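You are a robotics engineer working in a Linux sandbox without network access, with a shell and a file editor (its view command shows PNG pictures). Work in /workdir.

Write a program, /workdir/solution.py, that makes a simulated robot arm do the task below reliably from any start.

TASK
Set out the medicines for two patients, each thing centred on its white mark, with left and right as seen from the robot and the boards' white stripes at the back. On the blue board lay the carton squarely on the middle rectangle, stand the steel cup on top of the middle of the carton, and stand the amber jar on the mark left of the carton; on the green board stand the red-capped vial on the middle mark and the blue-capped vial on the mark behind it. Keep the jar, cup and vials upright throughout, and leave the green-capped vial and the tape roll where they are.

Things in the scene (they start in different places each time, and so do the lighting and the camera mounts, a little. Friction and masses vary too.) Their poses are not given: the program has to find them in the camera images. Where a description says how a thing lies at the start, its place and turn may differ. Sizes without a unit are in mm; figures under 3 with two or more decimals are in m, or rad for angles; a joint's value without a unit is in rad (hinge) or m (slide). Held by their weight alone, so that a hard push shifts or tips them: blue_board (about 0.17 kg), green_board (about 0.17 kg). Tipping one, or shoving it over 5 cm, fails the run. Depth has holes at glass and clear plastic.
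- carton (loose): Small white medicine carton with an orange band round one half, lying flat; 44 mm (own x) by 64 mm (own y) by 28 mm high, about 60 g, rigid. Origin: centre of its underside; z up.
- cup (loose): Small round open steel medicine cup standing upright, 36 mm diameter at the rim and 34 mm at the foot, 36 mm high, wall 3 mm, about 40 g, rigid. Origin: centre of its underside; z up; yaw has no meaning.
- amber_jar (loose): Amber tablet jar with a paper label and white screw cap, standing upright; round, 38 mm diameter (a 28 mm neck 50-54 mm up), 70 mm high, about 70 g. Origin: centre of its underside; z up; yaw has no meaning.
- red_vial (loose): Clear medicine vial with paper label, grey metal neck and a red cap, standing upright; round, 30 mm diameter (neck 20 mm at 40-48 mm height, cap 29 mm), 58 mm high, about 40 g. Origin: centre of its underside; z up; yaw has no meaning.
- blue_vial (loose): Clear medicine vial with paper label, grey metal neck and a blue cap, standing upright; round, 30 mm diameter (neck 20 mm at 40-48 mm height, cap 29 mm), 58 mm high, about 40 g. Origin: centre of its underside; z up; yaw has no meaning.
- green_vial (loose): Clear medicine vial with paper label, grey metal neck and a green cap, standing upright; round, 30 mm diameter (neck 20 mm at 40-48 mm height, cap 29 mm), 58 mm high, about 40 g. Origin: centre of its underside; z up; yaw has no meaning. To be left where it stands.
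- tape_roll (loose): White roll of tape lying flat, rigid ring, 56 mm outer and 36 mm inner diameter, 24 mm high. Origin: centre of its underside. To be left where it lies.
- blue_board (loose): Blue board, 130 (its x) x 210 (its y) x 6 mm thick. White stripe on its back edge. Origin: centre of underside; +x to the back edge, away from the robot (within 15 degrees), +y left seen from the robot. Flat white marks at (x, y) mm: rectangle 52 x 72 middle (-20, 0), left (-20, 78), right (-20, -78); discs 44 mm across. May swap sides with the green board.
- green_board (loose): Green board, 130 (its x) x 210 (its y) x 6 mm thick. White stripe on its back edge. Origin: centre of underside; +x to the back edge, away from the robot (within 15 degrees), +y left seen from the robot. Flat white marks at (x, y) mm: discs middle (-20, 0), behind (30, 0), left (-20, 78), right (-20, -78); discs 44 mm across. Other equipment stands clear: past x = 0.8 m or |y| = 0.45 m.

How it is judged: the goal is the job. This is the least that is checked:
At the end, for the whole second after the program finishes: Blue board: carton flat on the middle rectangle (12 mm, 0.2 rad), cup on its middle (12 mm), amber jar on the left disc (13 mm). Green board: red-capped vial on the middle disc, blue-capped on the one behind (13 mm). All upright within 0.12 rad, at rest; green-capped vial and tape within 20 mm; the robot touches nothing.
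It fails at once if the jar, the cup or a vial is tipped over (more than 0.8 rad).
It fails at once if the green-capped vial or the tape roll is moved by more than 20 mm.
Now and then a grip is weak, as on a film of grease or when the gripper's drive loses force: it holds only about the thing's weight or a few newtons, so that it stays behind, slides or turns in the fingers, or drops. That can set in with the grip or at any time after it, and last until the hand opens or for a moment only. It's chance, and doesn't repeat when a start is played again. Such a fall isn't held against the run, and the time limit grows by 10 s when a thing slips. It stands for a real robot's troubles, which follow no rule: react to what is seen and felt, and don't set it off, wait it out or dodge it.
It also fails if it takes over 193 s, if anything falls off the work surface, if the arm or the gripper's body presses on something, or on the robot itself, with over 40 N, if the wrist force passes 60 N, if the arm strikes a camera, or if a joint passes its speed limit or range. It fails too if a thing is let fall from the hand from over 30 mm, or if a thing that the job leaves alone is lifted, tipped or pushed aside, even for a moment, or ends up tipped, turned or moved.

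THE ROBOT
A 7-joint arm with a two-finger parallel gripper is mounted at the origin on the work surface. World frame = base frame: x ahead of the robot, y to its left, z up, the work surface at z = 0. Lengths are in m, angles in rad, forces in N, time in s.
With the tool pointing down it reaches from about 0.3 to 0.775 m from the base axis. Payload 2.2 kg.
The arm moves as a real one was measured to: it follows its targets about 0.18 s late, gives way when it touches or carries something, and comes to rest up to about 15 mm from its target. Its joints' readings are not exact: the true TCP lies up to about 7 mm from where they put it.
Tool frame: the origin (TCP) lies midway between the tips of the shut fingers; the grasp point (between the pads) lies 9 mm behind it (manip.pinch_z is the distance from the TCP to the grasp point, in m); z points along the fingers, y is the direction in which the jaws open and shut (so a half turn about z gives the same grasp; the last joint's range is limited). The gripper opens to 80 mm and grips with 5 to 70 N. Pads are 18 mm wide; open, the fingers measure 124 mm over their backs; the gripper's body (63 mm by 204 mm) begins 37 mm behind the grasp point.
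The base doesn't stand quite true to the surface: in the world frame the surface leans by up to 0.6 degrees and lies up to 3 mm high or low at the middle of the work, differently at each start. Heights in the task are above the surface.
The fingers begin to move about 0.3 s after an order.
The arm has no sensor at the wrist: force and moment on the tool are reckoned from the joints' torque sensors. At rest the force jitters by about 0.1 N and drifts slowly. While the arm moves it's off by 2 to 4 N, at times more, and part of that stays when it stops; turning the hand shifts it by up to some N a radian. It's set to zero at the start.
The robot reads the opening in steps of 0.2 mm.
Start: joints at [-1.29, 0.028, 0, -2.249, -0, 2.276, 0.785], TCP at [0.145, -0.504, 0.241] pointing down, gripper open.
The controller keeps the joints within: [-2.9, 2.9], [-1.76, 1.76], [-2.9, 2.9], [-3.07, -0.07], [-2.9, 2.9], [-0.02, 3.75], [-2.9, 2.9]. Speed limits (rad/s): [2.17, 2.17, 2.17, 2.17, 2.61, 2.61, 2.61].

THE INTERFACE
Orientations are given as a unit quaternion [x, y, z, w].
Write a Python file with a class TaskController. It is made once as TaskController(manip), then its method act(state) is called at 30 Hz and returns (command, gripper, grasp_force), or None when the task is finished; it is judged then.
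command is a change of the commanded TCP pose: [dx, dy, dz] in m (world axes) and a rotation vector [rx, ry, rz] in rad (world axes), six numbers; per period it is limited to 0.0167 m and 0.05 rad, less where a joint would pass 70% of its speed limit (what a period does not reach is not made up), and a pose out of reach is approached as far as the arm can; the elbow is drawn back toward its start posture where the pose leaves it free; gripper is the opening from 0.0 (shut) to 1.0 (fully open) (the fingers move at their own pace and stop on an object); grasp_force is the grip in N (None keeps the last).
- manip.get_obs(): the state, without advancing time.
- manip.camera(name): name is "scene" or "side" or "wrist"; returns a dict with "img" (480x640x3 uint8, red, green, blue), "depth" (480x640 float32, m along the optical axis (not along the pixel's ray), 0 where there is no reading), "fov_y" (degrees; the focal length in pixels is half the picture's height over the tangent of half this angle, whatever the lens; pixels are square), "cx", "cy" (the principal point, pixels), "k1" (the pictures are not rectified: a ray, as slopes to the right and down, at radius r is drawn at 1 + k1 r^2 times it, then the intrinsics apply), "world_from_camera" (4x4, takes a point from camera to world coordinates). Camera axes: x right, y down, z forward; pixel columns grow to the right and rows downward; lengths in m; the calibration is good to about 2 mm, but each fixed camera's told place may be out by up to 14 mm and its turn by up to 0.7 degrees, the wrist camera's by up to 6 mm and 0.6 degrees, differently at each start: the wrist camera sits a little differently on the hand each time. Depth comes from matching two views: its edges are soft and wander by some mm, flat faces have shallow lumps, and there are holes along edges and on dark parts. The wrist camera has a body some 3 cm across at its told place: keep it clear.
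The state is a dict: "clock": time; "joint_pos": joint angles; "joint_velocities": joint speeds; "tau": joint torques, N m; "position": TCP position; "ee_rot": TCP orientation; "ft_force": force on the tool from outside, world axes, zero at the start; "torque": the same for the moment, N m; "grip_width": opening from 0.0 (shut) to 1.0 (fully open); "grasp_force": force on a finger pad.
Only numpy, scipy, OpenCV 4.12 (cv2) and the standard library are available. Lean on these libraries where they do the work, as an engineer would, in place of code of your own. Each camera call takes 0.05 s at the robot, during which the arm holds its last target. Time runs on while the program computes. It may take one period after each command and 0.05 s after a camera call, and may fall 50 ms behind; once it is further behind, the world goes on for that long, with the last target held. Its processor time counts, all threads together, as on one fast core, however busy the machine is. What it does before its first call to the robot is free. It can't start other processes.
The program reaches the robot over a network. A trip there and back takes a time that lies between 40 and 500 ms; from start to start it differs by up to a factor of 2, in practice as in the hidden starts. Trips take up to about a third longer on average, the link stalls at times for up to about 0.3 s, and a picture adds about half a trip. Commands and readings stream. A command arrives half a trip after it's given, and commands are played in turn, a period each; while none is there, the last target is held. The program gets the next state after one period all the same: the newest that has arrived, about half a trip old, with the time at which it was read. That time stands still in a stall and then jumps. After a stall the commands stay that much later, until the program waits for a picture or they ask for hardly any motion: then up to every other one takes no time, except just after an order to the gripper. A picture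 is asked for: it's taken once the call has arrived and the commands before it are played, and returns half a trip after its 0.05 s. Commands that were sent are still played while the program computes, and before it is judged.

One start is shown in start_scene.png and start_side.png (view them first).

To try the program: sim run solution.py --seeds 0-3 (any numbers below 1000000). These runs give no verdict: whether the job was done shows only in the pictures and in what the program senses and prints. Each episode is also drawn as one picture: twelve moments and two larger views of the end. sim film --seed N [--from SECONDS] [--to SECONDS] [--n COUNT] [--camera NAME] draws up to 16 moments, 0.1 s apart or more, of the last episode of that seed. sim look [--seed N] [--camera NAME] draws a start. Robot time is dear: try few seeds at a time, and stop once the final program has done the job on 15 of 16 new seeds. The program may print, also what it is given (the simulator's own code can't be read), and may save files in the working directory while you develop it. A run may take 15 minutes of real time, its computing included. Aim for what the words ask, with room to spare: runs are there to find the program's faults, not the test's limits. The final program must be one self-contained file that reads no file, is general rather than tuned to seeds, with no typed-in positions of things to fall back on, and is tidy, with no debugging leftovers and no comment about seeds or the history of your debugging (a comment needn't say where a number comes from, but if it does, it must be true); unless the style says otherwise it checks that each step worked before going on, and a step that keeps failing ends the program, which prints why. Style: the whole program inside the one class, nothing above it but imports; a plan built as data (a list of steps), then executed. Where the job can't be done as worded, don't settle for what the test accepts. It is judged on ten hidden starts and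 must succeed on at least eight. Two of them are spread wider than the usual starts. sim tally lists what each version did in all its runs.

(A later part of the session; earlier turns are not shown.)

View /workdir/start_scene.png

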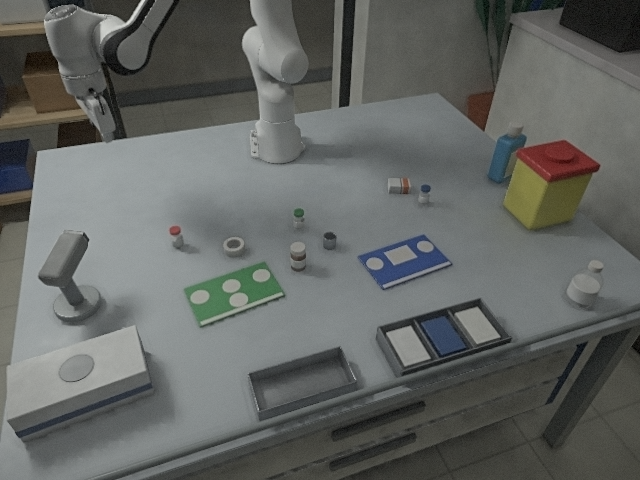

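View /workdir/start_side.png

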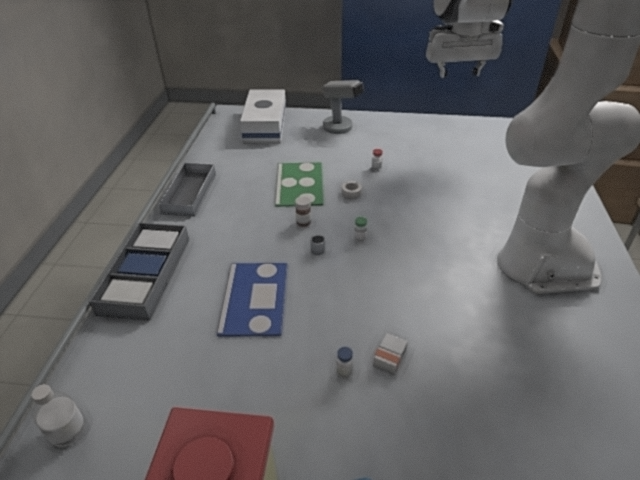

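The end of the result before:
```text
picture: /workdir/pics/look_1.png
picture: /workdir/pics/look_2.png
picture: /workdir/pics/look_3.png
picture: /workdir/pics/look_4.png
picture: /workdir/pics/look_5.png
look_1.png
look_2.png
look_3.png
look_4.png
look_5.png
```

```bash
cd /workdir; python3 -c "
import cv2,numpy as np
a=[cv2.imread(f'pics/look_{i}.png') for i in range(1,6)]
print([x.shape for x in a])
cv2.imwrite('m.png',np.vstack([np.hstack(a[:2]),np.hstack(a[2:4])]))"
```

View /workdir/m.png

View /workdir/pics/look_5.png

```text
[(480, 640, 3), (480, 640, 3), (480, 640, 3), (480, 640, 3), (480, 640, 3)]
```

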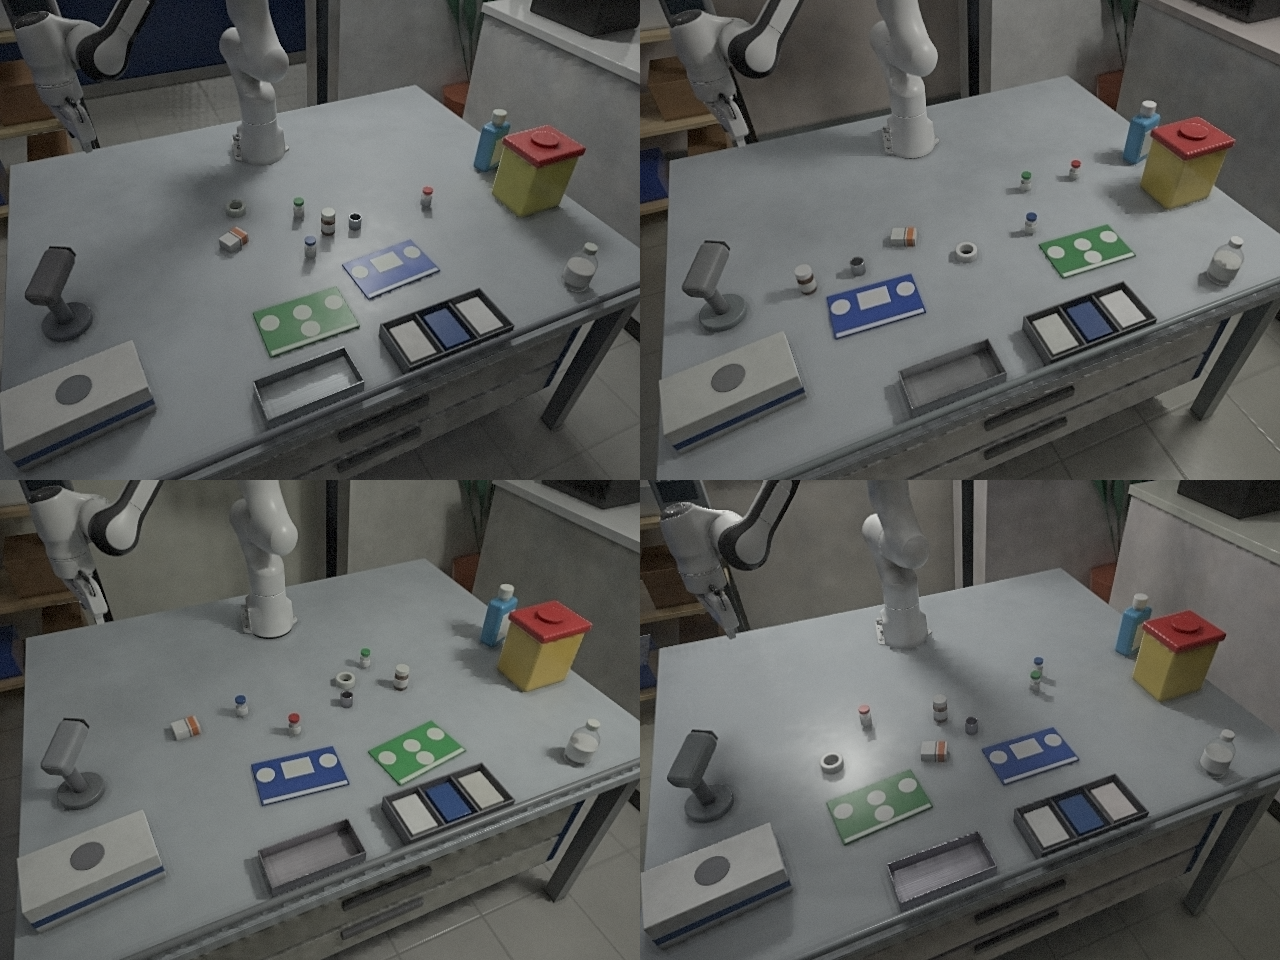

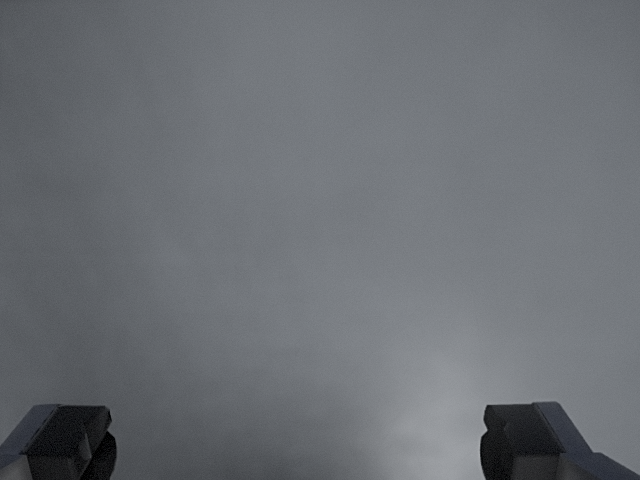

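```bash
mkdir -p /workdir/dev /workdir/data; cd /workdir; cat > dev/probe.py <<'E'
import numpy as np, pickle, time
from scipy.spatial.transform import Rotation as R
class TaskController:
    def __init__(s, m):
        s.m=m; s.log=[]; s.pics=[]; s.g=1.0; s.gen=s.run(); s.st=None
    def act(s, st):
        s.st=st
        try: c=next(s.gen)
        except StopIteration:
            pickle.dump((s.log,s.pics),open(f'/workdir/data/probe_{s.id}.pkl','wb')); return None
        s.log.append((dict(st),s.p.copy(),s.r.as_quat(),s.g))
        return c,s.g,20.
    def snap(s,n):
        c=s.m.camera(n); s.pics.append((n,c,s.m.get_obs(),len(s.log)))
    def wait(s,t):
        for _ in range(int(t*30)): yield np.zeros(6)
    def move(s,p,yaw,v=0.3):
        r=R.from_euler('z',yaw)*R.from_euler('x',np.pi)
        d=np.array(p)-s.p; w=(r*s.r.inv()).as_rotvec()
        n=int(30*max(0.5,1.6*np.linalg.norm(d)/v,1.6*np.linalg.norm(w)/1.2))
        u=np.linspace(0,1,n+1); u=u*u*(3-2*u)
        for du in np.diff(u):
            s.p=s.p+d*du; s.r=R.from_rotvec(w*du)*s.r
            yield np.r_[d*du,w*du]
    def run(s):
        s.p=np.array(s.st['position']); s.r=R.from_quat(s.st['ee_rot'])
        print(s.st, s.m.pinch_z, s.r.as_matrix(), [a for a in dir(s.m) if a[0]!='_'])
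        for n in ('scene','side','wrist'): s.snap(n)
        s.id=int(s.pics[0][1]['img'].sum())%10000
        print('id',s.id)
        for n,c,o,_ in s.pics: print(n,o['clock'],{k:v for k,v in c.items() if k not in('img','depth')})
        for p,y in [((.42,-.22,.32),0),((.42,0,.32),0),((.42,.22,.32),0),((.42,.22,.15),0),((.55,.15,.15),0),((.55,-.15,.15),0),((.42,-.15,.15),0),((.42,0,.15),0),((.42,0,.15),1.5),((.42,0,.15),-1.5),((.42,0,.15),0)]:
            yield from s.move(p,y); yield from s.wait(1.2); s.snap('wrist')
            print(np.round((s.st['position']-s.p)*1e3,1),np.round((R.from_quat(s.st['ee_rot'])*s.r.inv()).as_rotvec(),4),np.round(s.st['ft_force'],1))
        for g in (0.5,0.0,1.0):
            s.g=g; yield from s.wait(1.6); s.snap('wrist')
        for d in ([.002,0,0],)*4+([-.002,0,0],)*4+([0,.002,0],)*3+([0,0,-.002],)*4:
            yield from s.move(s.p+d,0); yield from s.wait(.5)
            print(d,np.round((s.st['position']-s.p)*1e3,1))
E
time sim run dev/probe.py --seeds 1,4
```

```text
seed 1: ran (54.72 s, 0.06 s of it while the program computed)
  peaks (forces smoothed over 0.04 s; joint_speed as a share of its limit): {'wrist_N': 1.77, 'joint_speed': 0.43}
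  printed:
    {'clock': 0.0, 'joint_pos': array([-1.29009875e+00,  2.64433623e-02,  1.01060101e-04, -2.24804723e+00,
            1.60484957e-06,  2.27616114e+00,  7.85397534e-01]), 'joint_velocities': array([-0.00160061, -0.0003204 ,  0.00209769,  0.00138933,  0.00117487,
            0.00151834,  0.00073786]), 'tau': array([  0.22335946, -28.81412869,   0.28143091,  20.73199075,
             0.49327398,   2.22207389,   0.22008044]), 'position': array([ 0.14558882, -0.50478056,  0.24209532]), 'ee_rot': array([ 7.99099699e-01, -6.01197948e-01,  6.68636970e-04,  5.00606985e-04]), 'ft_force': array([0., 0., 0.]), 'torque': array([ 0.00232116, -0.00531071,  0.00157123]), 'grasp_force': 0.0, 'grip_width': 1.0002484472049689} 0.0088 [[ 2.77121160e-01 -9.60834869e-01  4.66687420e-04]
     [-9.60833530e-01 -2.77121553e-01 -1.60403613e-03]
     [ 1.67054299e-03 -3.89656718e-06 -9.99998605e-01]] ['MotionError', 'camera', 'get_obs', 'pinch_z']
    id 7928
    scene 0.15 {'fov_y': 51.546366254146804, 'cx': 323.55778166002347, 'cy': 232.73164842178625, 'k1': 0.03854549570128139, 'world_from_camera': array([[ 0.40777086,  0.59617267, -0.69159314,  1.3856668 ],
           [ 0.91305374, -0.26003785,  0.31418654, -0.40171139],
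           [ 0.00746904, -0.75957782, -0.65037354,  0.87162353],
           [ 0.        ,  0.        ,  0.        ,  1.        ]])}
    side 0.3333 {'fov_y': 51.76960793459013, 'cx': 328.125978730148, 'cy': 241.3242459604694, 'k1': -0.026628532496413542, 'world_from_camera': array([[-0.99190839, -0.07835147,  0.09989392,  0.36970195],
           [-0.12685078,  0.6436373 , -0.75474493,  0.86678619],
           [-0.00516008, -0.76130945, -0.64836818,  0.7796047 ],
           [ 0.        ,  0.        ,  0.        ,  1.        ]])}
    wrist 0.525 {'fov_y': 49.80123785948816, 'cx': 323.1314407071601, 'cy': 242.76301766473912, 'k1': -0.04008580288970988, 'world_from_camera': array([[-9.61246567e-01, -2.59670051e-01, -9.26094073e-02,
             1.63568210e-01],
           [-2.75688900e-01,  9.04389801e-01,  3.25691138e-01,
            -5.75687878e-01],
           [-8.17231007e-04,  3.38600874e-01, -9.40929742e-01,
             3.34129200e-01],
           [ 0.00000000e+00,  0.00000000e+00,  0.00000000e+00,
             1.00000000e+00]])}
    [-2.6  2.3 -0.5] [-0.0164 -0.0061 -0.0229] [ 1.9  9.3 -1.8]
    [6.8 1.1 1.3] [0.0125 0.0032 0.0085] [-0.3  7.7 -0.3]
    [-5.1 -2.7 -0.3] [0.0068 0.0083 0.0068] [0.9 7.7 0.9]
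    [ 1.6  0.7 -2.4] [0.0033 0.0182 0.0061] [4.1 7.7 0.3]
    [-3.4 -0.9  0.2] [ 0.0021 -0.0077 -0.029 ] [1.6 8.3 1.5]
    [-3.8  2.2  1. ] [-0.0165 -0.0037 -0.0174] [ 0.   6.4 -0.2]
    [ 7.   1.7 -2.1] [ 0.0082  0.0134 -0.0297] [2.2 8.5 0.3]
    [ 6.7 -0.5 -3.2] [0.0022 0.0181 0.0108] [ 1.8  6.3 -1.2]
    [ 7.2  2.5 -3.1] [ 0.0027  0.0152 -0.0311] [-3.9 12.1  1.2]
    [ 6.4 -0.  -3.7] [0.0015 0.0167 0.0137] [ 1.2 -0.1 -1. ]
    [ 6.4  2.4 -3.7] [ 0.0032  0.0168 -0.0305] [ 1.   7.9 -0.3]
    [0.002, 0, 0] [ 4.4  2.4 -3.7]
    [0.002, 0, 0] [ 2.6  2.4 -3.6]
    [0.002, 0, 0] [ 0.8  2.4 -3.5]
    [0.002, 0, 0] [-0.9  2.4 -3.4]
    [-0.002, 0, 0] [ 1.1  2.4 -3.4]
    [-0.002, 0, 0] [ 3.1  2.4 -3.4]
    [-0.002, 0, 0] [ 5.1  2.4 -3.4]
    [-0.002, 0, 0] [ 7.1  2.4 -3.4]
    [0, 0.002, 0] [ 7.1  1.5 -3.4]
    [0, 0.002, 0] [ 7.   0.8 -3.4]
    [0, 0.002, 0] [ 7.   0.1 -3.4]
    [0, 0, -0.002] [ 6.2  0.  -2. ]
    [0, 0, -0.002] [ 5.4  0.  -0.8]
    [0, 0, -0.002] [4.7 0.  0.4]
    [0, 0, -0.002] [ 4.1 -0.   1.7]
seed 4: ran (56.41 s)
  peaks (forces smoothed over 0.04 s; joint_speed as a share of its limit): {'wrist_N': 1.74, 'joint_speed': 0.43}
  printed:
    {'clock': 0.0, 'joint_pos': array([-1.29009729e+00,  2.64420457e-02,  1.03317426e-04, -2.24803833e+00,
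            2.83730983e-06,  2.27615712e+00,  7.85390431e-01]), 'joint_velocities': array([-5.54747096e-04, -1.85383825e-03, -1.01306501e-03,  9.48993487e-05,
            6.57004377e-04, -7.08350104e-04, -1.34942431e-04]), 'tau': array([  0.17186285, -28.89357938,   0.19703872,  20.69060229,
             0.46874585,   2.24115188,   0.19115326]), 'position': array([ 0.14559162, -0.50478271,  0.24209952]), 'ee_rot': array([ 7.99102711e-01, -6.01193940e-01,  6.71412718e-04,  5.02072247e-04]), 'ft_force': array([0., 0., 0.]), 'torque': array([ 0.00609986, -0.00438117,  0.00655055]), 'grasp_force': 0.0, 'grip_width': 1.0002484472049689} 0.0088 [[ 2.77130791e-01 -9.60832090e-01  4.69369861e-04]
     [-9.60830741e-01 -2.77131188e-01 -1.60971310e-03]
     [ 1.67674103e-03 -4.88392626e-06 -9.99998594e-01]] ['MotionError', 'camera', 'get_obs', 'pinch_z']
    id 1039
    scene 0.2 {'fov_y': 51.546366254146804, 'cx': 323.55778166002347, 'cy': 232.73164842178625, 'k1': 0.03854549570128139, 'world_from_camera': array([[ 0.38344875,  0.59644848, -0.70513564,  1.39280976],
           [ 0.92345584, -0.25919221,  0.28292881, -0.3598791 ],
           [-0.01401321, -0.75965032, -0.65018076,  0.90949339],
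           [ 0.        ,  0.        ,  0.        ,  1.        ]])}
    side 0.4667 {'fov_y': 51.76960793459013, 'cx': 328.125978730148, 'cy': 241.3242459604694, 'k1': -0.026628532496413542, 'world_from_camera': array([[-0.99369732, -0.08437781,  0.07379717,  0.38318847],
           [-0.11110067,  0.65377512, -0.7484883 ,  0.83786582],
           [ 0.01490905, -0.75196973, -0.65902902,  0.79612021],
           [ 0.        ,  0.        ,  0.        ,  1.        ]])}
    wrist 0.7333 {'fov_y': 49.80123785948816, 'cx': 323.1314407071601, 'cy': 242.76301766473912, 'k1': -0.04008580288970988, 'world_from_camera': array([[-9.61246497e-01, -2.59670335e-01, -9.26093322e-02,
             1.63568821e-01],
           [-2.75689143e-01,  9.04390026e-01,  3.25690309e-01,
            -5.75686210e-01],
           [-8.17155409e-04,  3.38600056e-01, -9.40930037e-01,
             3.34129673e-01],
           [ 0.00000000e+00,  0.00000000e+00,  0.00000000e+00,
             1.00000000e+00]])}
    [-2.7  2.  -0.5] [-0.0188 -0.0048 -0.0235] [7.5 0.5 0.5]
    [6.9 1.  1.2] [0.0123 0.0032 0.0086] [ 8.6 -2.5  0.8]
    [-5.  -2.7 -0.3] [0.0067 0.0081 0.0068] [ 6.1 -2.2  1.4]
    [ 1.6  0.7 -2.4] [0.0035 0.0183 0.006 ] [6.2 0.8 1.1]
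    [-3.4 -0.9  0.2] [ 0.0021 -0.0077 -0.029 ] [ 6.5  0.8 -0. ]
    [-3.9  2.2  1.1] [-0.0171 -0.0036 -0.0173] [ 5.7 -1.2  0.5]
    [ 7.   1.7 -2.1] [ 0.0081  0.0134 -0.0297] [ 5.6 -1.   0.2]
    [ 6.7 -0.5 -3.2] [0.0022 0.0181 0.0108] [4.1 0.5 1.4]
    [ 7.2  2.5 -3.1] [ 0.0027  0.0152 -0.0311] [8.7 4.5 0.1]
    [ 6.4 -0.  -3.7] [0.0015 0.0167 0.0138] [ 0.5  1.7 -2.1]
    [ 6.4  2.4 -3.7] [ 0.0032  0.0167 -0.0305] [ 6.5 -0.6 -0.4]
    [0.002, 0, 0] [ 4.4  2.4 -3.7]
    [0.002, 0, 0] [ 2.6  2.4 -3.6]
    [0.002, 0, 0] [ 0.8  2.4 -3.5]
    [0.002, 0, 0] [-0.9  2.4 -3.4]
    [-0.002, 0, 0] [ 1.1  2.4 -3.4]
    [-0.002, 0, 0] [ 3.1  2.4 -3.4]
    [-0.002, 0, 0] [ 5.1  2.4 -3.4]
    [-0.002, 0, 0] [ 7.1  2.4 -3.4]
    [0, 0.002, 0] [ 7.1  1.5 -3.4]
    [0, 0.002, 0] [ 7.   0.8 -3.4]
    [0, 0.002, 0] [ 7.   0.1 -3.4]
    [0, 0, -0.002] [ 6.2  0.  -2. ]
    [0, 0, -0.002] [ 5.4  0.  -0.8]
    [0, 0, -0.002] [4.7 0.  0.4]
    [0, 0, -0.002] [ 4.1 -0.   1.7]
seed 1 drawn, picture: /workdir/pics/film_2_1.png
seed 4 drawn, picture: /workdir/pics/film_2_4.png
2 run

real	0m58.030s
user	0m0.035s
sys	0m0.015s
```

```bash
cd /workdir; cat > dev/v.py <<'E'
import pickle,cv2,numpy as np,sys
from scipy.spatial.transform import Rotation as R
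np.set_printoptions(precision=4,suppress=True,linewidth=200)
log,pics=pickle.load(open(sys.argv[1],'rb'))
idx=[int(a) for a in sys.argv[2:]]
rows=[]
for i in idx:
    n,c,o,_=pics[i]
    d=c['depth']; T=c['world_from_camera']; f=240/np.tan(np.radians(c['fov_y'])/2)
    u,v=np.meshgrid(np.arange(640),np.arange(480)); x=(u-c['cx'])/f; y=(v-c['cy'])/f; r2=x*x+y*y; k=1/(1+c['k1']*r2)
    P=np.dstack([x*k*d,y*k*d,d])@T[:3,:3].T+T[:3,3]
    h=cv2.applyColorMap(np.clip((P[...,2]+.015)/.1*255,0,255).astype(np.uint8),cv2.COLORMAP_TURBO); h[d==0]=0
    rows.append(np.hstack([c['img'][...,::-1],h]))
    H=np.eye(4);H[:3,:3]=R.from_quat(o['ee_rot']).as_matrix();H[:3,3]=o['position']
    print(i,n,o['grip_width'],(np.linalg.inv(H)@T)[:3].ravel())
cv2.imwrite('m.png',np.vstack(rows))
E
python3 dev/v.py data/probe_1039.pkl 0 1 4; cp m.png m1.png; python3 dev/v.py data/probe_1039.pkl 3 5 7;cp m.png m2.png; python3 dev/v.py data/probe_1039.pkl 9 10 15
```

View /workdir/m1.png

View /workdir/m2.png

View /workdir/m.png

```text
0 scene 1.0002484472049689 [-0.7811  0.413  -0.4683  0.2075 -0.6243 -0.5013  0.5991 -1.2385  0.0127  0.7603  0.6494 -0.667 ]
1 side 1.0002484472049689 [-0.1686 -0.6528  0.7385 -1.2233  0.9856 -0.1001  0.1365 -0.6004 -0.0152  0.7509  0.6603 -0.5561]
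4 wrist 1.0002484472049689 [-0.0014 -0.9403 -0.3402  0.0735  1.     -0.001  -0.0013  0.0024  0.0009 -0.3402  0.9403 -0.0918]
3 wrist 1.0002484472049689 [-0.0017 -0.9402 -0.3407  0.0733  1.     -0.0017 -0.0004  0.0024 -0.0002 -0.3407  0.9402 -0.0918]
5 wrist 1.0002484472049689 [-0.0015 -0.9405 -0.3399  0.0733  1.     -0.0012 -0.0012  0.0024  0.0007 -0.3399  0.9405 -0.0919]
7 wrist 1.0002484472049689 [-0.0015 -0.9404 -0.3402  0.0733  1.     -0.0011 -0.0013  0.0024  0.0008 -0.3402  0.9404 -0.0919]
9 wrist 1.0002484472049689 [-0.0015 -0.9404 -0.3402  0.0733  1.     -0.0011 -0.0012  0.0024  0.0008 -0.3402  0.9404 -0.0919]
10 wrist 1.0002484472049689 [-0.0015 -0.9404 -0.3402  0.0733  1.     -0.0011 -0.0012  0.0024  0.0007 -0.3402  0.9404 -0.0919]
15 wrist 0.006062111801242236 [-0.0015 -0.9404 -0.3402  0.0733  1.     -0.0011 -0.0013  0.0024  0.0008 -0.3402  0.9404 -0.0919]
```

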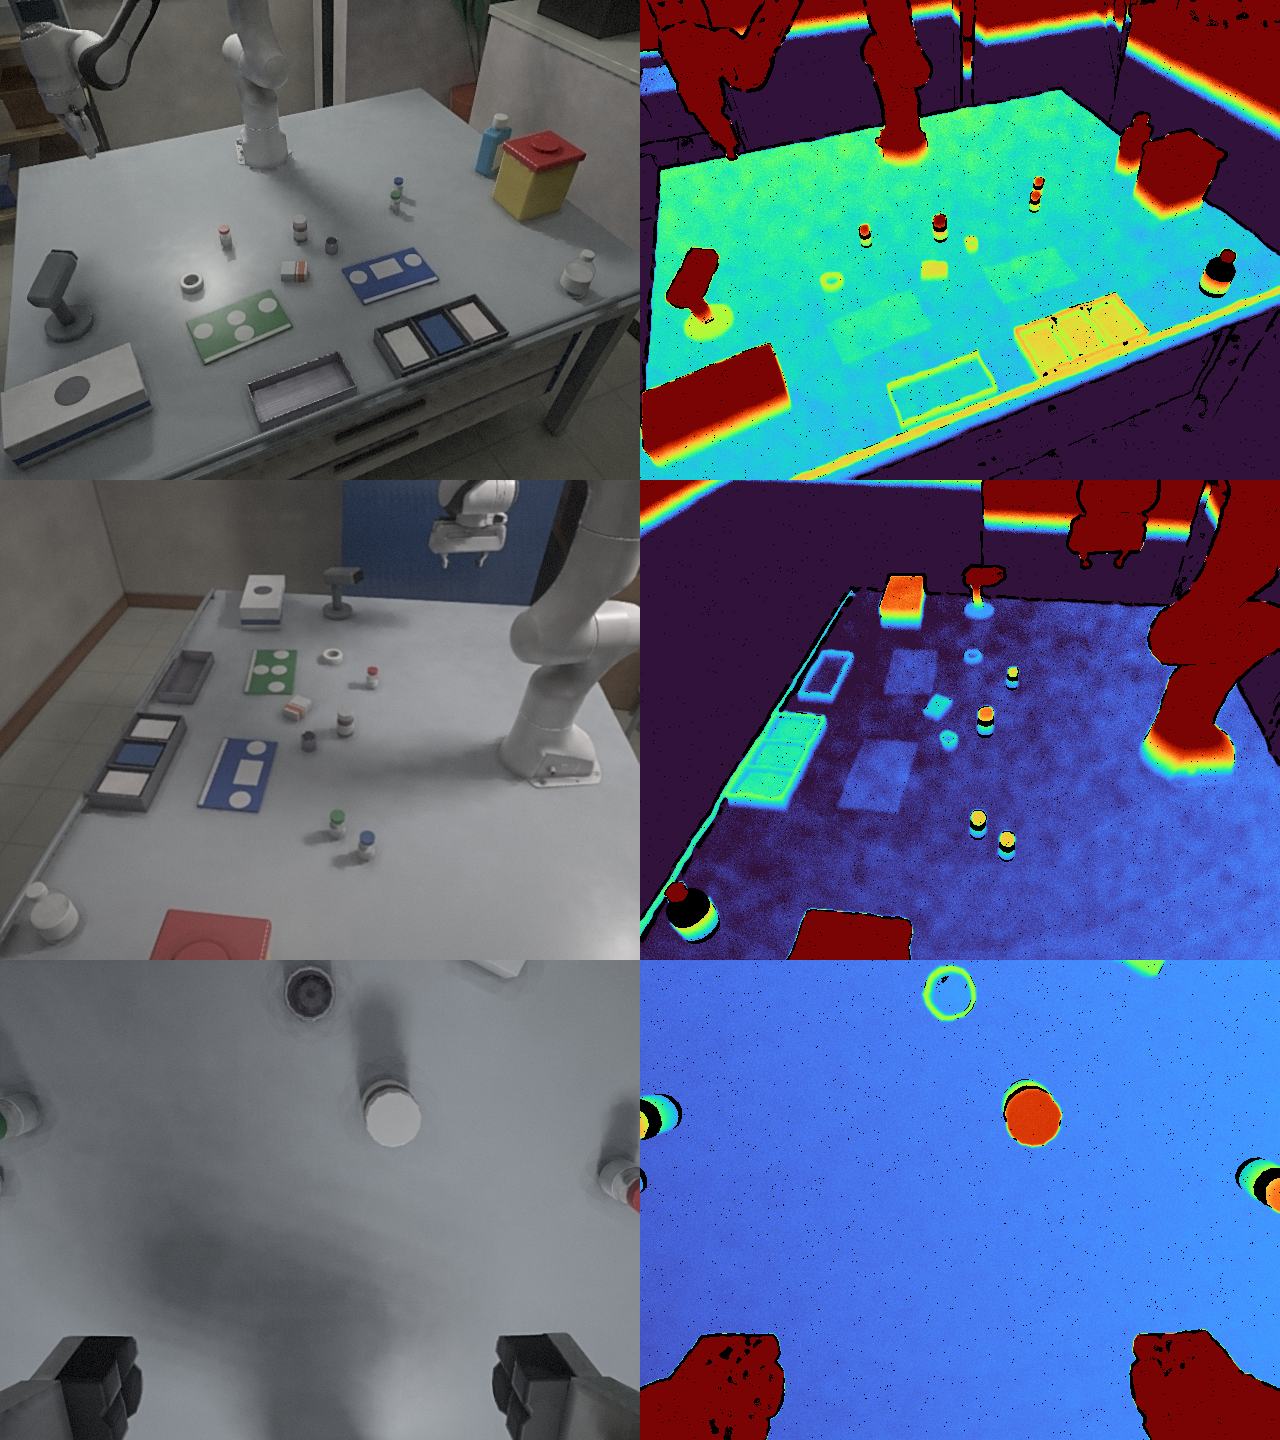

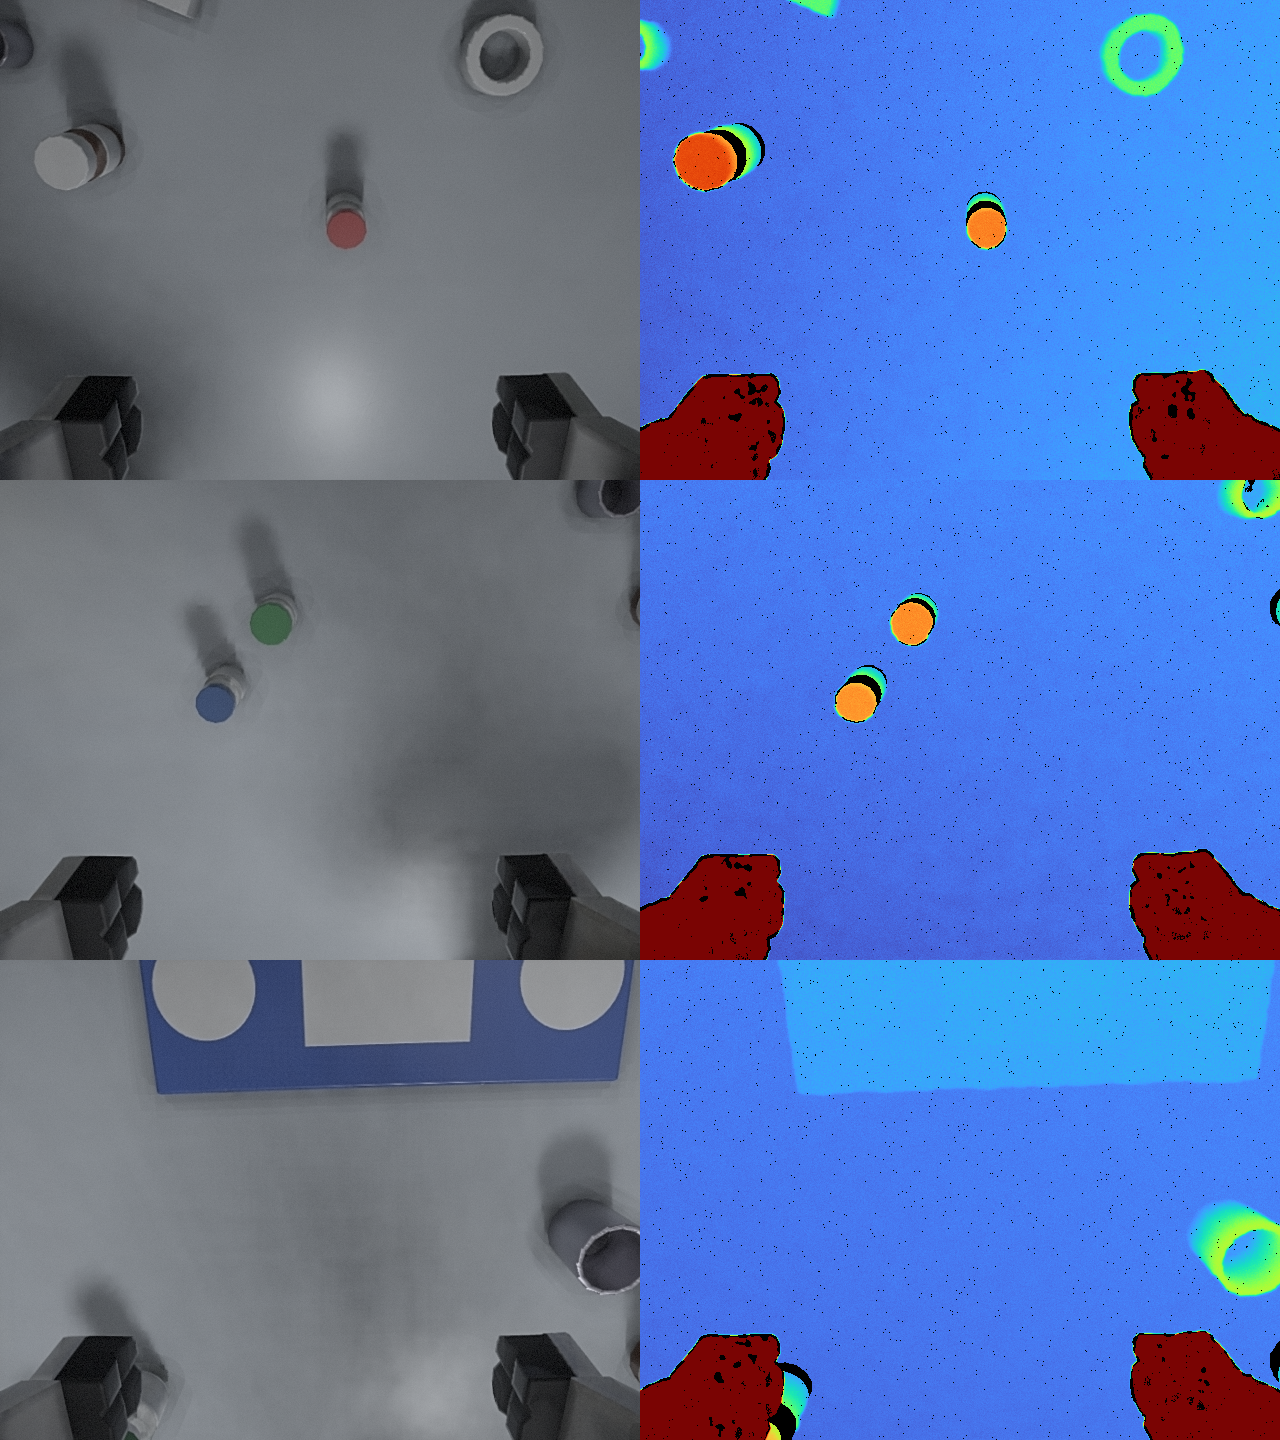

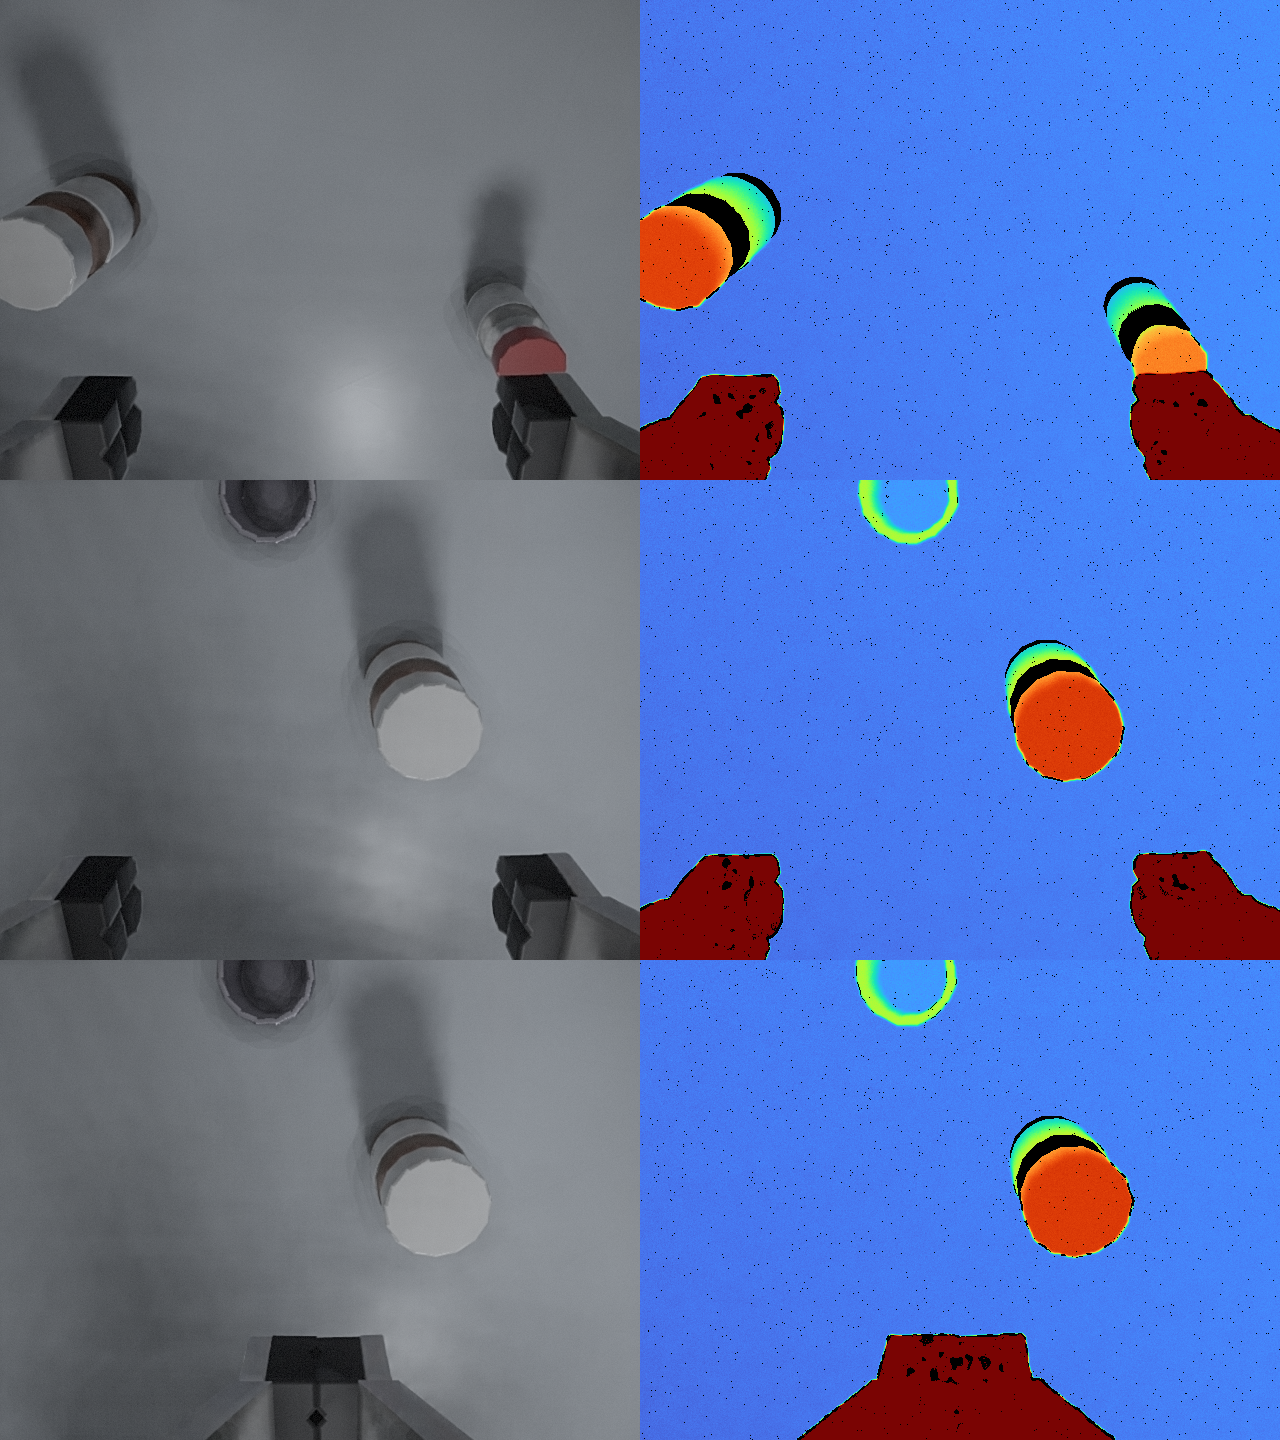

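```bash
cd /workdir; cat > dev/f.py <<'E'
import pickle,cv2,numpy as np,sys
from scipy.spatial.transform import Rotation as R
np.set_printoptions(precision=4,suppress=True,linewidth=200)
def cloud(c,T):
    d=c['depth']; f=240/np.tan(np.radians(c['fov_y'])/2)
    u,v=np.meshgrid(np.arange(640),np.arange(480)); x=(u-c['cx'])/f; y=(v-c['cy'])/f; r2=x*x+y*y; k=1/(1+c['k1']*r2); k=1/(1+c['k1']*r2*k*k)
    return np.dstack([x*k*d,y*k*d,d])@T[:3,:3].T+T[:3,3]
ims=[]
for fn in ('data/probe_1039.pkl','data/probe_7928.pkl'):
  log,pics=pickle.load(open(fn,'rb'))
  for i,(n,c,o,_) in enumerate(pics):
    P=cloud(c,c['world_from_camera'])[c['depth']>0]; P=P[(abs(P[:,2])<.03)&(P[:,0]>.2)&(P[:,0]<.75)&(abs(P[:,1])<.7)][::7]
    A=np.c_[P[:,:2]-[.45,0],np.ones(len(P))]; k=np.ones(len(P),bool)
    for t in (.01,.005,.003,.002):
        w=np.linalg.lstsq(A[k],P[k,2],rcond=None)[0]; k=abs(A@w-P[:,2])<t
    print(i,n,o['position'],'plane',w,np.std((A@w-P[:,2])[k]).round(4), 'z below', (np.r_[o['position'][:2]-[.45,0],1]@w).round(4))
  row=[]
  for i in (4,14,15):
    n,c,o,_=pics[i]
    H=np.eye(4);H[:3,:3]=R.from_quat(o['ee_rot']).as_matrix();H[:3,3]=o['position']
    P=cloud(c,np.linalg.inv(H)@c['world_from_camera'])[(c['depth']>0)&(c['depth']<.14)]*1e3
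    im=np.full((480,600,3),255,np.uint8)
    for g in range(-60,61,10):
        cv2.line(im,(300+g*5,0),(300+g*5,480),(200,200,200) if g else (0,0,255))
    for g in range(-30,21,10):
        cv2.line(im,(0,150+g*5),(600,150+g*5),(200,200,200) if g else (0,0,255))
    for g in range(-10,21,10):
        cv2.line(im,(0,400-g*5),(600,400-g*5),(200,200,200) if g else (0,0,255))
    for p in P[::2]:
        cv2.circle(im,(int(300+p[1]*5),int(150+p[2]*5)),0,(int(np.clip(p[0]*15+60,0,255)),0,0))
        if p[2]>-15: cv2.circle(im,(int(300+p[1]*5),int(400-p[0]*5)),0,(0,100,0))
    row.append(im)
  ims.append(np.hstack(row))
cv2.imwrite('m.png',np.vstack(ims))
log,pics=pickle.load(open('data/probe_1039.pkl','rb'))
for l in log[95:215:2]:
    s=l[0];print(round(s['clock'],3),l[1],s['position'],s['ft_force'].round(1))
for i in range(len(log)-1):
    if log[i][3]!=log[i+1][3]: print([(round(l[0]['clock'],2),round(l[0]['grip_width'],2)) for l in log[i:i+48:3]])
E
python3 dev/f.py
```

View /workdir/m.png

```text
0 scene [ 0.1456 -0.5048  0.2421] plane [-0.0105 -0.0015  0.0171] 0.0011 z below 0.021
1 side [ 0.1456 -0.5048  0.2421] plane [-0.0107  0.0042 -0.0098] 0.0011 z below -0.0087
2 wrist [ 0.1456 -0.5048  0.2421] plane [-0.0139 -0.0162 -0.0089] 0.0007 z below 0.0035
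3 wrist [ 0.4176 -0.2174  0.3195] plane [-0.0042 -0.0196 -0.0031] 0.0008 z below 0.0013
4 wrist [0.4265 0.0011 0.3215] plane [ 0.0041 -0.0155  0.0008] 0.0008 z below 0.0007
5 wrist [0.4149 0.2173 0.3197] plane [ 0.011  -0.0073  0.0025] 0.0008 z below 0.0005
6 wrist [0.4216 0.2206 0.1476] plane [ 0.0092 -0.0016  0.0009] 0.0006 z below 0.0003
7 wrist [0.5466 0.1491 0.1502] plane [ 0.0268 -0.014   0.001 ] 0.001 z below 0.0015
8 wrist [ 0.5462 -0.1476  0.151 ] plane [ 0.0047 -0.017  -0.002 ] 0.0007 z below 0.001
9 wrist [ 0.427  -0.1483  0.1479] plane [ 0.0011 -0.0133 -0.0011] 0.0006 z below 0.0009
10 wrist [ 0.4267 -0.0005  0.1468] plane [ 0.0052 -0.0089  0.0006] 0.0006 z below 0.0005
11 wrist [0.4272 0.0025 0.1469] plane [ 0.0048 -0.0149  0.0007] 0.0007 z below 0.0005
12 wrist [ 0.4264 -0.0001  0.1463] plane [ 0.012  -0.0088  0.0008] 0.0006 z below 0.0006
13 wrist [0.4264 0.0024 0.1463] plane [ 0.0056 -0.0085  0.0007] 0.0006 z below 0.0005
14 wrist [0.4264 0.0024 0.1463] plane [ 0.0056 -0.0085  0.0007] 0.0006 z below 0.0005
15 wrist [0.4264 0.0024 0.1463] plane [ 0.0055 -0.0086  0.0007] 0.0006 z below 0.0005
16 wrist [0.4264 0.0024 0.1463] plane [ 0.0056 -0.0085  0.0007] 0.0006 z below 0.0005
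0 scene [ 0.1456 -0.5048  0.2421] plane [-0.005   0.0068 -0.004 ] 0.0011 z below -0.0059
1 side [ 0.1456 -0.5048  0.2421] plane [-0.0119 -0.0024 -0.0043] 0.0011 z below 0.0005
2 wrist [ 0.1456 -0.5048  0.2421] plane [-0.0163 -0.0156 -0.0056] 0.0007 z below 0.0072
3 wrist [ 0.4176 -0.2175  0.3195] plane [-0.0063 -0.0184  0.0005] 0.0008 z below 0.0047
4 wrist [0.4265 0.0011 0.3215] plane [ 0.0019 -0.0143  0.0045] 0.0008 z below 0.0045
5 wrist [0.4149 0.2173 0.3197] plane [ 0.0089 -0.0061  0.0062] 0.0008 z below 0.0046
6 wrist [0.4216 0.2207 0.1476] plane [ 0.0073 -0.0007  0.0044] 0.0006 z below 0.004
7 wrist [0.5466 0.1491 0.1502] plane [ 0.0313 -0.0114  0.0039] 0.0012 z below 0.0052
8 wrist [ 0.5463 -0.1476  0.151 ] plane [ 0.     -0.0139  0.0016] 0.0007 z below 0.0036
9 wrist [ 0.427  -0.1483  0.1479] plane [-0.0011 -0.0123  0.0023] 0.0006 z below 0.0041
10 wrist [ 0.4267 -0.0005  0.1468] plane [ 0.0032 -0.0078  0.004 ] 0.0006 z below 0.0039
11 wrist [0.4272 0.0025 0.1469] plane [ 0.0024 -0.0134  0.004 ] 0.0006 z below 0.0039
12 wrist [ 0.4264 -0.0001  0.1463] plane [ 0.0094 -0.0081  0.004 ] 0.0006 z below 0.0038
13 wrist [0.4264 0.0024 0.1464] plane [ 0.0035 -0.0073  0.004 ] 0.0006 z below 0.0039
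14 wrist [0.4264 0.0024 0.1463] plane [ 0.0034 -0.0074  0.004 ] 0.0006 z below 0.004
15 wrist [0.4264 0.0024 0.1463] plane [ 0.0035 -0.0074  0.004 ] 0.0006 z below 0.0039
16 wrist [0.4264 0.0024 0.1463] plane [ 0.0034 -0.0074  0.004 ] 0.0006 z below 0.0039
3.9 [ 0.42 -0.22  0.32] [ 0.4172 -0.2181  0.3194] [7.8 0.8 0. ]
3.967 [ 0.42 -0.22  0.32] [ 0.4173 -0.218   0.3195] [7.5 0.5 0.5]
3.967 [ 0.42 -0.22  0.32] [ 0.4173 -0.218   0.3195] [7.5 0.5 0.5]
4.592 [ 0.42   -0.2179  0.32  ] [ 0.4176 -0.2173  0.3195] [ 7.2 -0.5  0.6]
4.65 [ 0.42  -0.212  0.32 ] [ 0.4176 -0.2173  0.3195] [ 7.2 -0.6  0.7]
4.725 [ 0.42   -0.2028  0.32  ] [ 0.4176 -0.2173  0.3195] [ 7.2 -0.6  0.6]
4.792 [ 0.42   -0.1908  0.32  ] [ 0.4177 -0.2172  0.3195] [ 7.3 -1.   0.8]
4.858 [ 0.42   -0.1764  0.32  ] [ 0.4178 -0.2169  0.3195] [ 7.1 -1.2  0.8]
4.917 [ 0.42   -0.1601  0.32  ] [ 0.4182 -0.2157  0.3194] [ 8.  -0.2  0.3]
4.992 [ 0.42   -0.1426  0.32  ] [ 0.4194 -0.212   0.3192] [ 5.9 -1.5 -1.5]
5.058 [ 0.42   -0.1241  0.32  ] [ 0.4214 -0.2065  0.3189] [ 5.4 -1.7 -0.2]
5.117 [ 0.42   -0.1053  0.32  ] [ 0.4237 -0.1995  0.3186] [ 4.9 -2.6 -1.6]
5.183 [ 0.42   -0.0866  0.32  ] [ 0.4266 -0.1891  0.3183] [ 7.3 -2.2  1.7]
5.258 [ 0.42   -0.0685  0.32  ] [ 0.4296 -0.1733  0.3179] [ 7.  -3.6  2.2]
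5.317 [ 0.42   -0.0515  0.32  ] [ 0.4315 -0.1584  0.3178] [ 6.7 -2.2 -1.2]
5.383 [ 0.42   -0.0362  0.32  ] [ 0.433  -0.1395  0.318 ] [ 5.8 -0.7 -0. ]
5.458 [ 0.42   -0.0229  0.32  ] [ 0.434  -0.117   0.3186] [ 7.5 -1.9  2.4]
5.525 [ 0.42   -0.0122  0.32  ] [ 0.4341 -0.0968  0.3192] [ 5.6 -2.3 -0.5]
5.592 [ 0.42   -0.0046  0.32  ] [ 0.4338 -0.0773  0.3198] [ 6.4 -0.  -0.5]
5.65 [ 0.42   -0.0005  0.32  ] [ 0.4332 -0.0614  0.3202] [ 5.6 -2.4 -0.7]
5.725 [0.42 0.   0.32] [ 0.4322 -0.0429  0.3206] [ 5.8 -0.1  0.7]
5.792 [0.42 0.   0.32] [ 0.4314 -0.0288  0.3207] [ 6.2  0.6 -0.1]
5.85 [0.42 0.   0.32] [ 0.4306 -0.0187  0.3207] [ 7.6 -0.8  0.5]
5.917 [0.42 0.   0.32] [ 0.4299 -0.0101  0.3207] [5.5 0.8 0.4]
5.983 [0.42 0.   0.32] [ 0.4293 -0.0046  0.3206] [ 7.2 -0.1 -0.3]
6.058 [0.42 0.   0.32] [ 0.4289 -0.0015  0.3203] [ 7.4  0.5 -1.6]
6.125 [0.42 0.   0.32] [ 0.4286 -0.0007  0.3201] [ 7.3 -0.9 -1.7]
6.192 [0.42 0.   0.32] [ 0.4284 -0.0008  0.32  ] [ 7.5 -1.3 -1.4]
6.25 [0.42 0.   0.32] [ 0.4282 -0.0012  0.3201] [ 7.8 -0.9  0.8]
6.317 [0.42 0.   0.32] [ 0.4281 -0.0015  0.3203] [ 6.8 -2.3  1.3]
6.383 [0.42 0.   0.32] [ 0.4279 -0.0016  0.3204] [ 6.5 -3.3  1.5]
6.45 [0.42 0.   0.32] [ 0.4278 -0.0014  0.3205] [ 6.6 -2.   0.9]
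6.525 [0.42 0.   0.32] [ 0.4277 -0.001   0.3207] [ 6.6 -1.9  1.5]
6.592 [0.42 0.   0.32] [ 0.4275 -0.0005  0.3208] [ 6.2 -1.8  1.8]
6.658 [0.42 0.   0.32] [0.4274 0.     0.3209] [ 6.5 -2.7  1.3]
6.725 [0.42 0.   0.32] [0.4273 0.0004 0.3209] [ 8.1 -2.8  0.5]
6.783 [0.42 0.   0.32] [0.4272 0.0008 0.321 ] [ 8.2 -2.3  1.4]
6.85 [0.42 0.   0.32] [0.4271 0.001  0.3211] [ 8.5 -2.   1. ]
6.925 [0.42   0.0005 0.32  ] [0.4269 0.001  0.3212] [ 8.6 -2.5  0.8]
7.267 [0.42   0.0046 0.32  ] [0.4264 0.0011 0.3215] [ 9.1 -2.3  1. ]
7.342 [0.42   0.0122 0.32  ] [0.4264 0.0012 0.3215] [ 9.4 -1.8  0.9]
7.408 [0.42   0.0229 0.32  ] [0.4263 0.0013 0.3215] [ 9.3 -1.9  0.7]
7.467 [0.42   0.0362 0.32  ] [0.4263 0.0014 0.3215] [ 9.3 -2.3  0.2]
7.542 [0.42   0.0515 0.32  ] [0.4263 0.0025 0.3215] [ 8.3 -2.2 -0.5]
7.608 [0.42   0.0685 0.32  ] [0.4263 0.0055 0.3215] [ 7.6 -1.6 -1.7]
7.667 [0.42   0.0866 0.32  ] [0.4262 0.0103 0.3215] [ 6.2 -2.8 -2.2]
7.733 [0.42   0.1053 0.32  ] [0.4259 0.0184 0.3215] [ 7.3 -1.6 -0.5]
7.8 [0.42   0.1241 0.32  ] [0.4253 0.0295 0.3212] [ 8.3 -2.2 -0.8]
7.875 [0.42   0.1426 0.32  ] [0.4239 0.0447 0.3207] [ 7.7 -1.7 -1.2]
7.942 [0.42   0.1601 0.32  ] [0.422  0.06   0.3201] [ 6.8 -1.2 -0.4]
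8.008 [0.42   0.1764 0.32  ] [0.4195 0.0767 0.3196] [ 7.6 -0.9  0.3]
8.075 [0.42   0.1908 0.32  ] [0.4172 0.0942 0.3195] [ 6.6 -1.6  0.2]
8.142 [0.42   0.2028 0.32  ] [0.4155 0.1124 0.3199] [ 7.  -0.7 -0.3]
8.2 [0.42  0.212 0.32 ] [0.4144 0.1282 0.3204] [ 7.8  1.2 -0.3]
8.275 [0.42   0.2179 0.32  ] [0.4134 0.1478 0.3209] [ 5.9 -0.4  0.7]
8.333 [0.42 0.22 0.32] [0.4129 0.1622 0.3211] [6.1 1.2 0.1]
8.408 [0.42 0.22 0.32] [0.4125 0.1791 0.3212] [ 7.   0.7 -0.6]
8.467 [0.42 0.22 0.32] [0.4124 0.1905 0.321 ] [ 6.4 -0.3  0.4]
8.533 [0.42 0.22 0.32] [0.4125 0.2012 0.3207] [ 6.9 -0.1 -1.2]
8.608 [0.42 0.22 0.32] [0.4128 0.2097 0.3202] [ 6.7 -0.9 -0.5]
[(33.98, 1.0), (34.37, 1.0), (34.47, 1.0), (34.58, 1.0), (34.67, 1.0), (34.77, 0.99), (34.87, 0.9), (34.97, 0.79), (35.08, 0.65), (35.17, 0.53), (35.27, 0.51), (35.38, 0.5), (35.47, 0.5), (35.57, 0.5), (35.67, 0.5), (35.77, 0.5)]
[(35.88, 0.5), (36.25, 0.5), (36.35, 0.5), (36.44, 0.5), (36.54, 0.5), (36.64, 0.49), (36.74, 0.4), (36.84, 0.28), (36.94, 0.16), (37.05, 0.03), (37.14, 0.01), (37.24, 0.01), (37.27, 0.01), (37.27, 0.01), (37.54, 0.01), (37.65, 0.01)]
[(37.75, 0.01), (38.15, 0.01), (38.24, 0.01), (38.34, 0.01), (38.45, 0.01), (38.55, 0.02), (38.64, 0.1), (38.74, 0.22), (38.84, 0.35), (38.94, 0.47), (39.04, 0.59), (39.14, 0.72), (39.25, 0.85), (39.34, 0.96), (39.45, 1.0), (39.55, 1.0)]
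```

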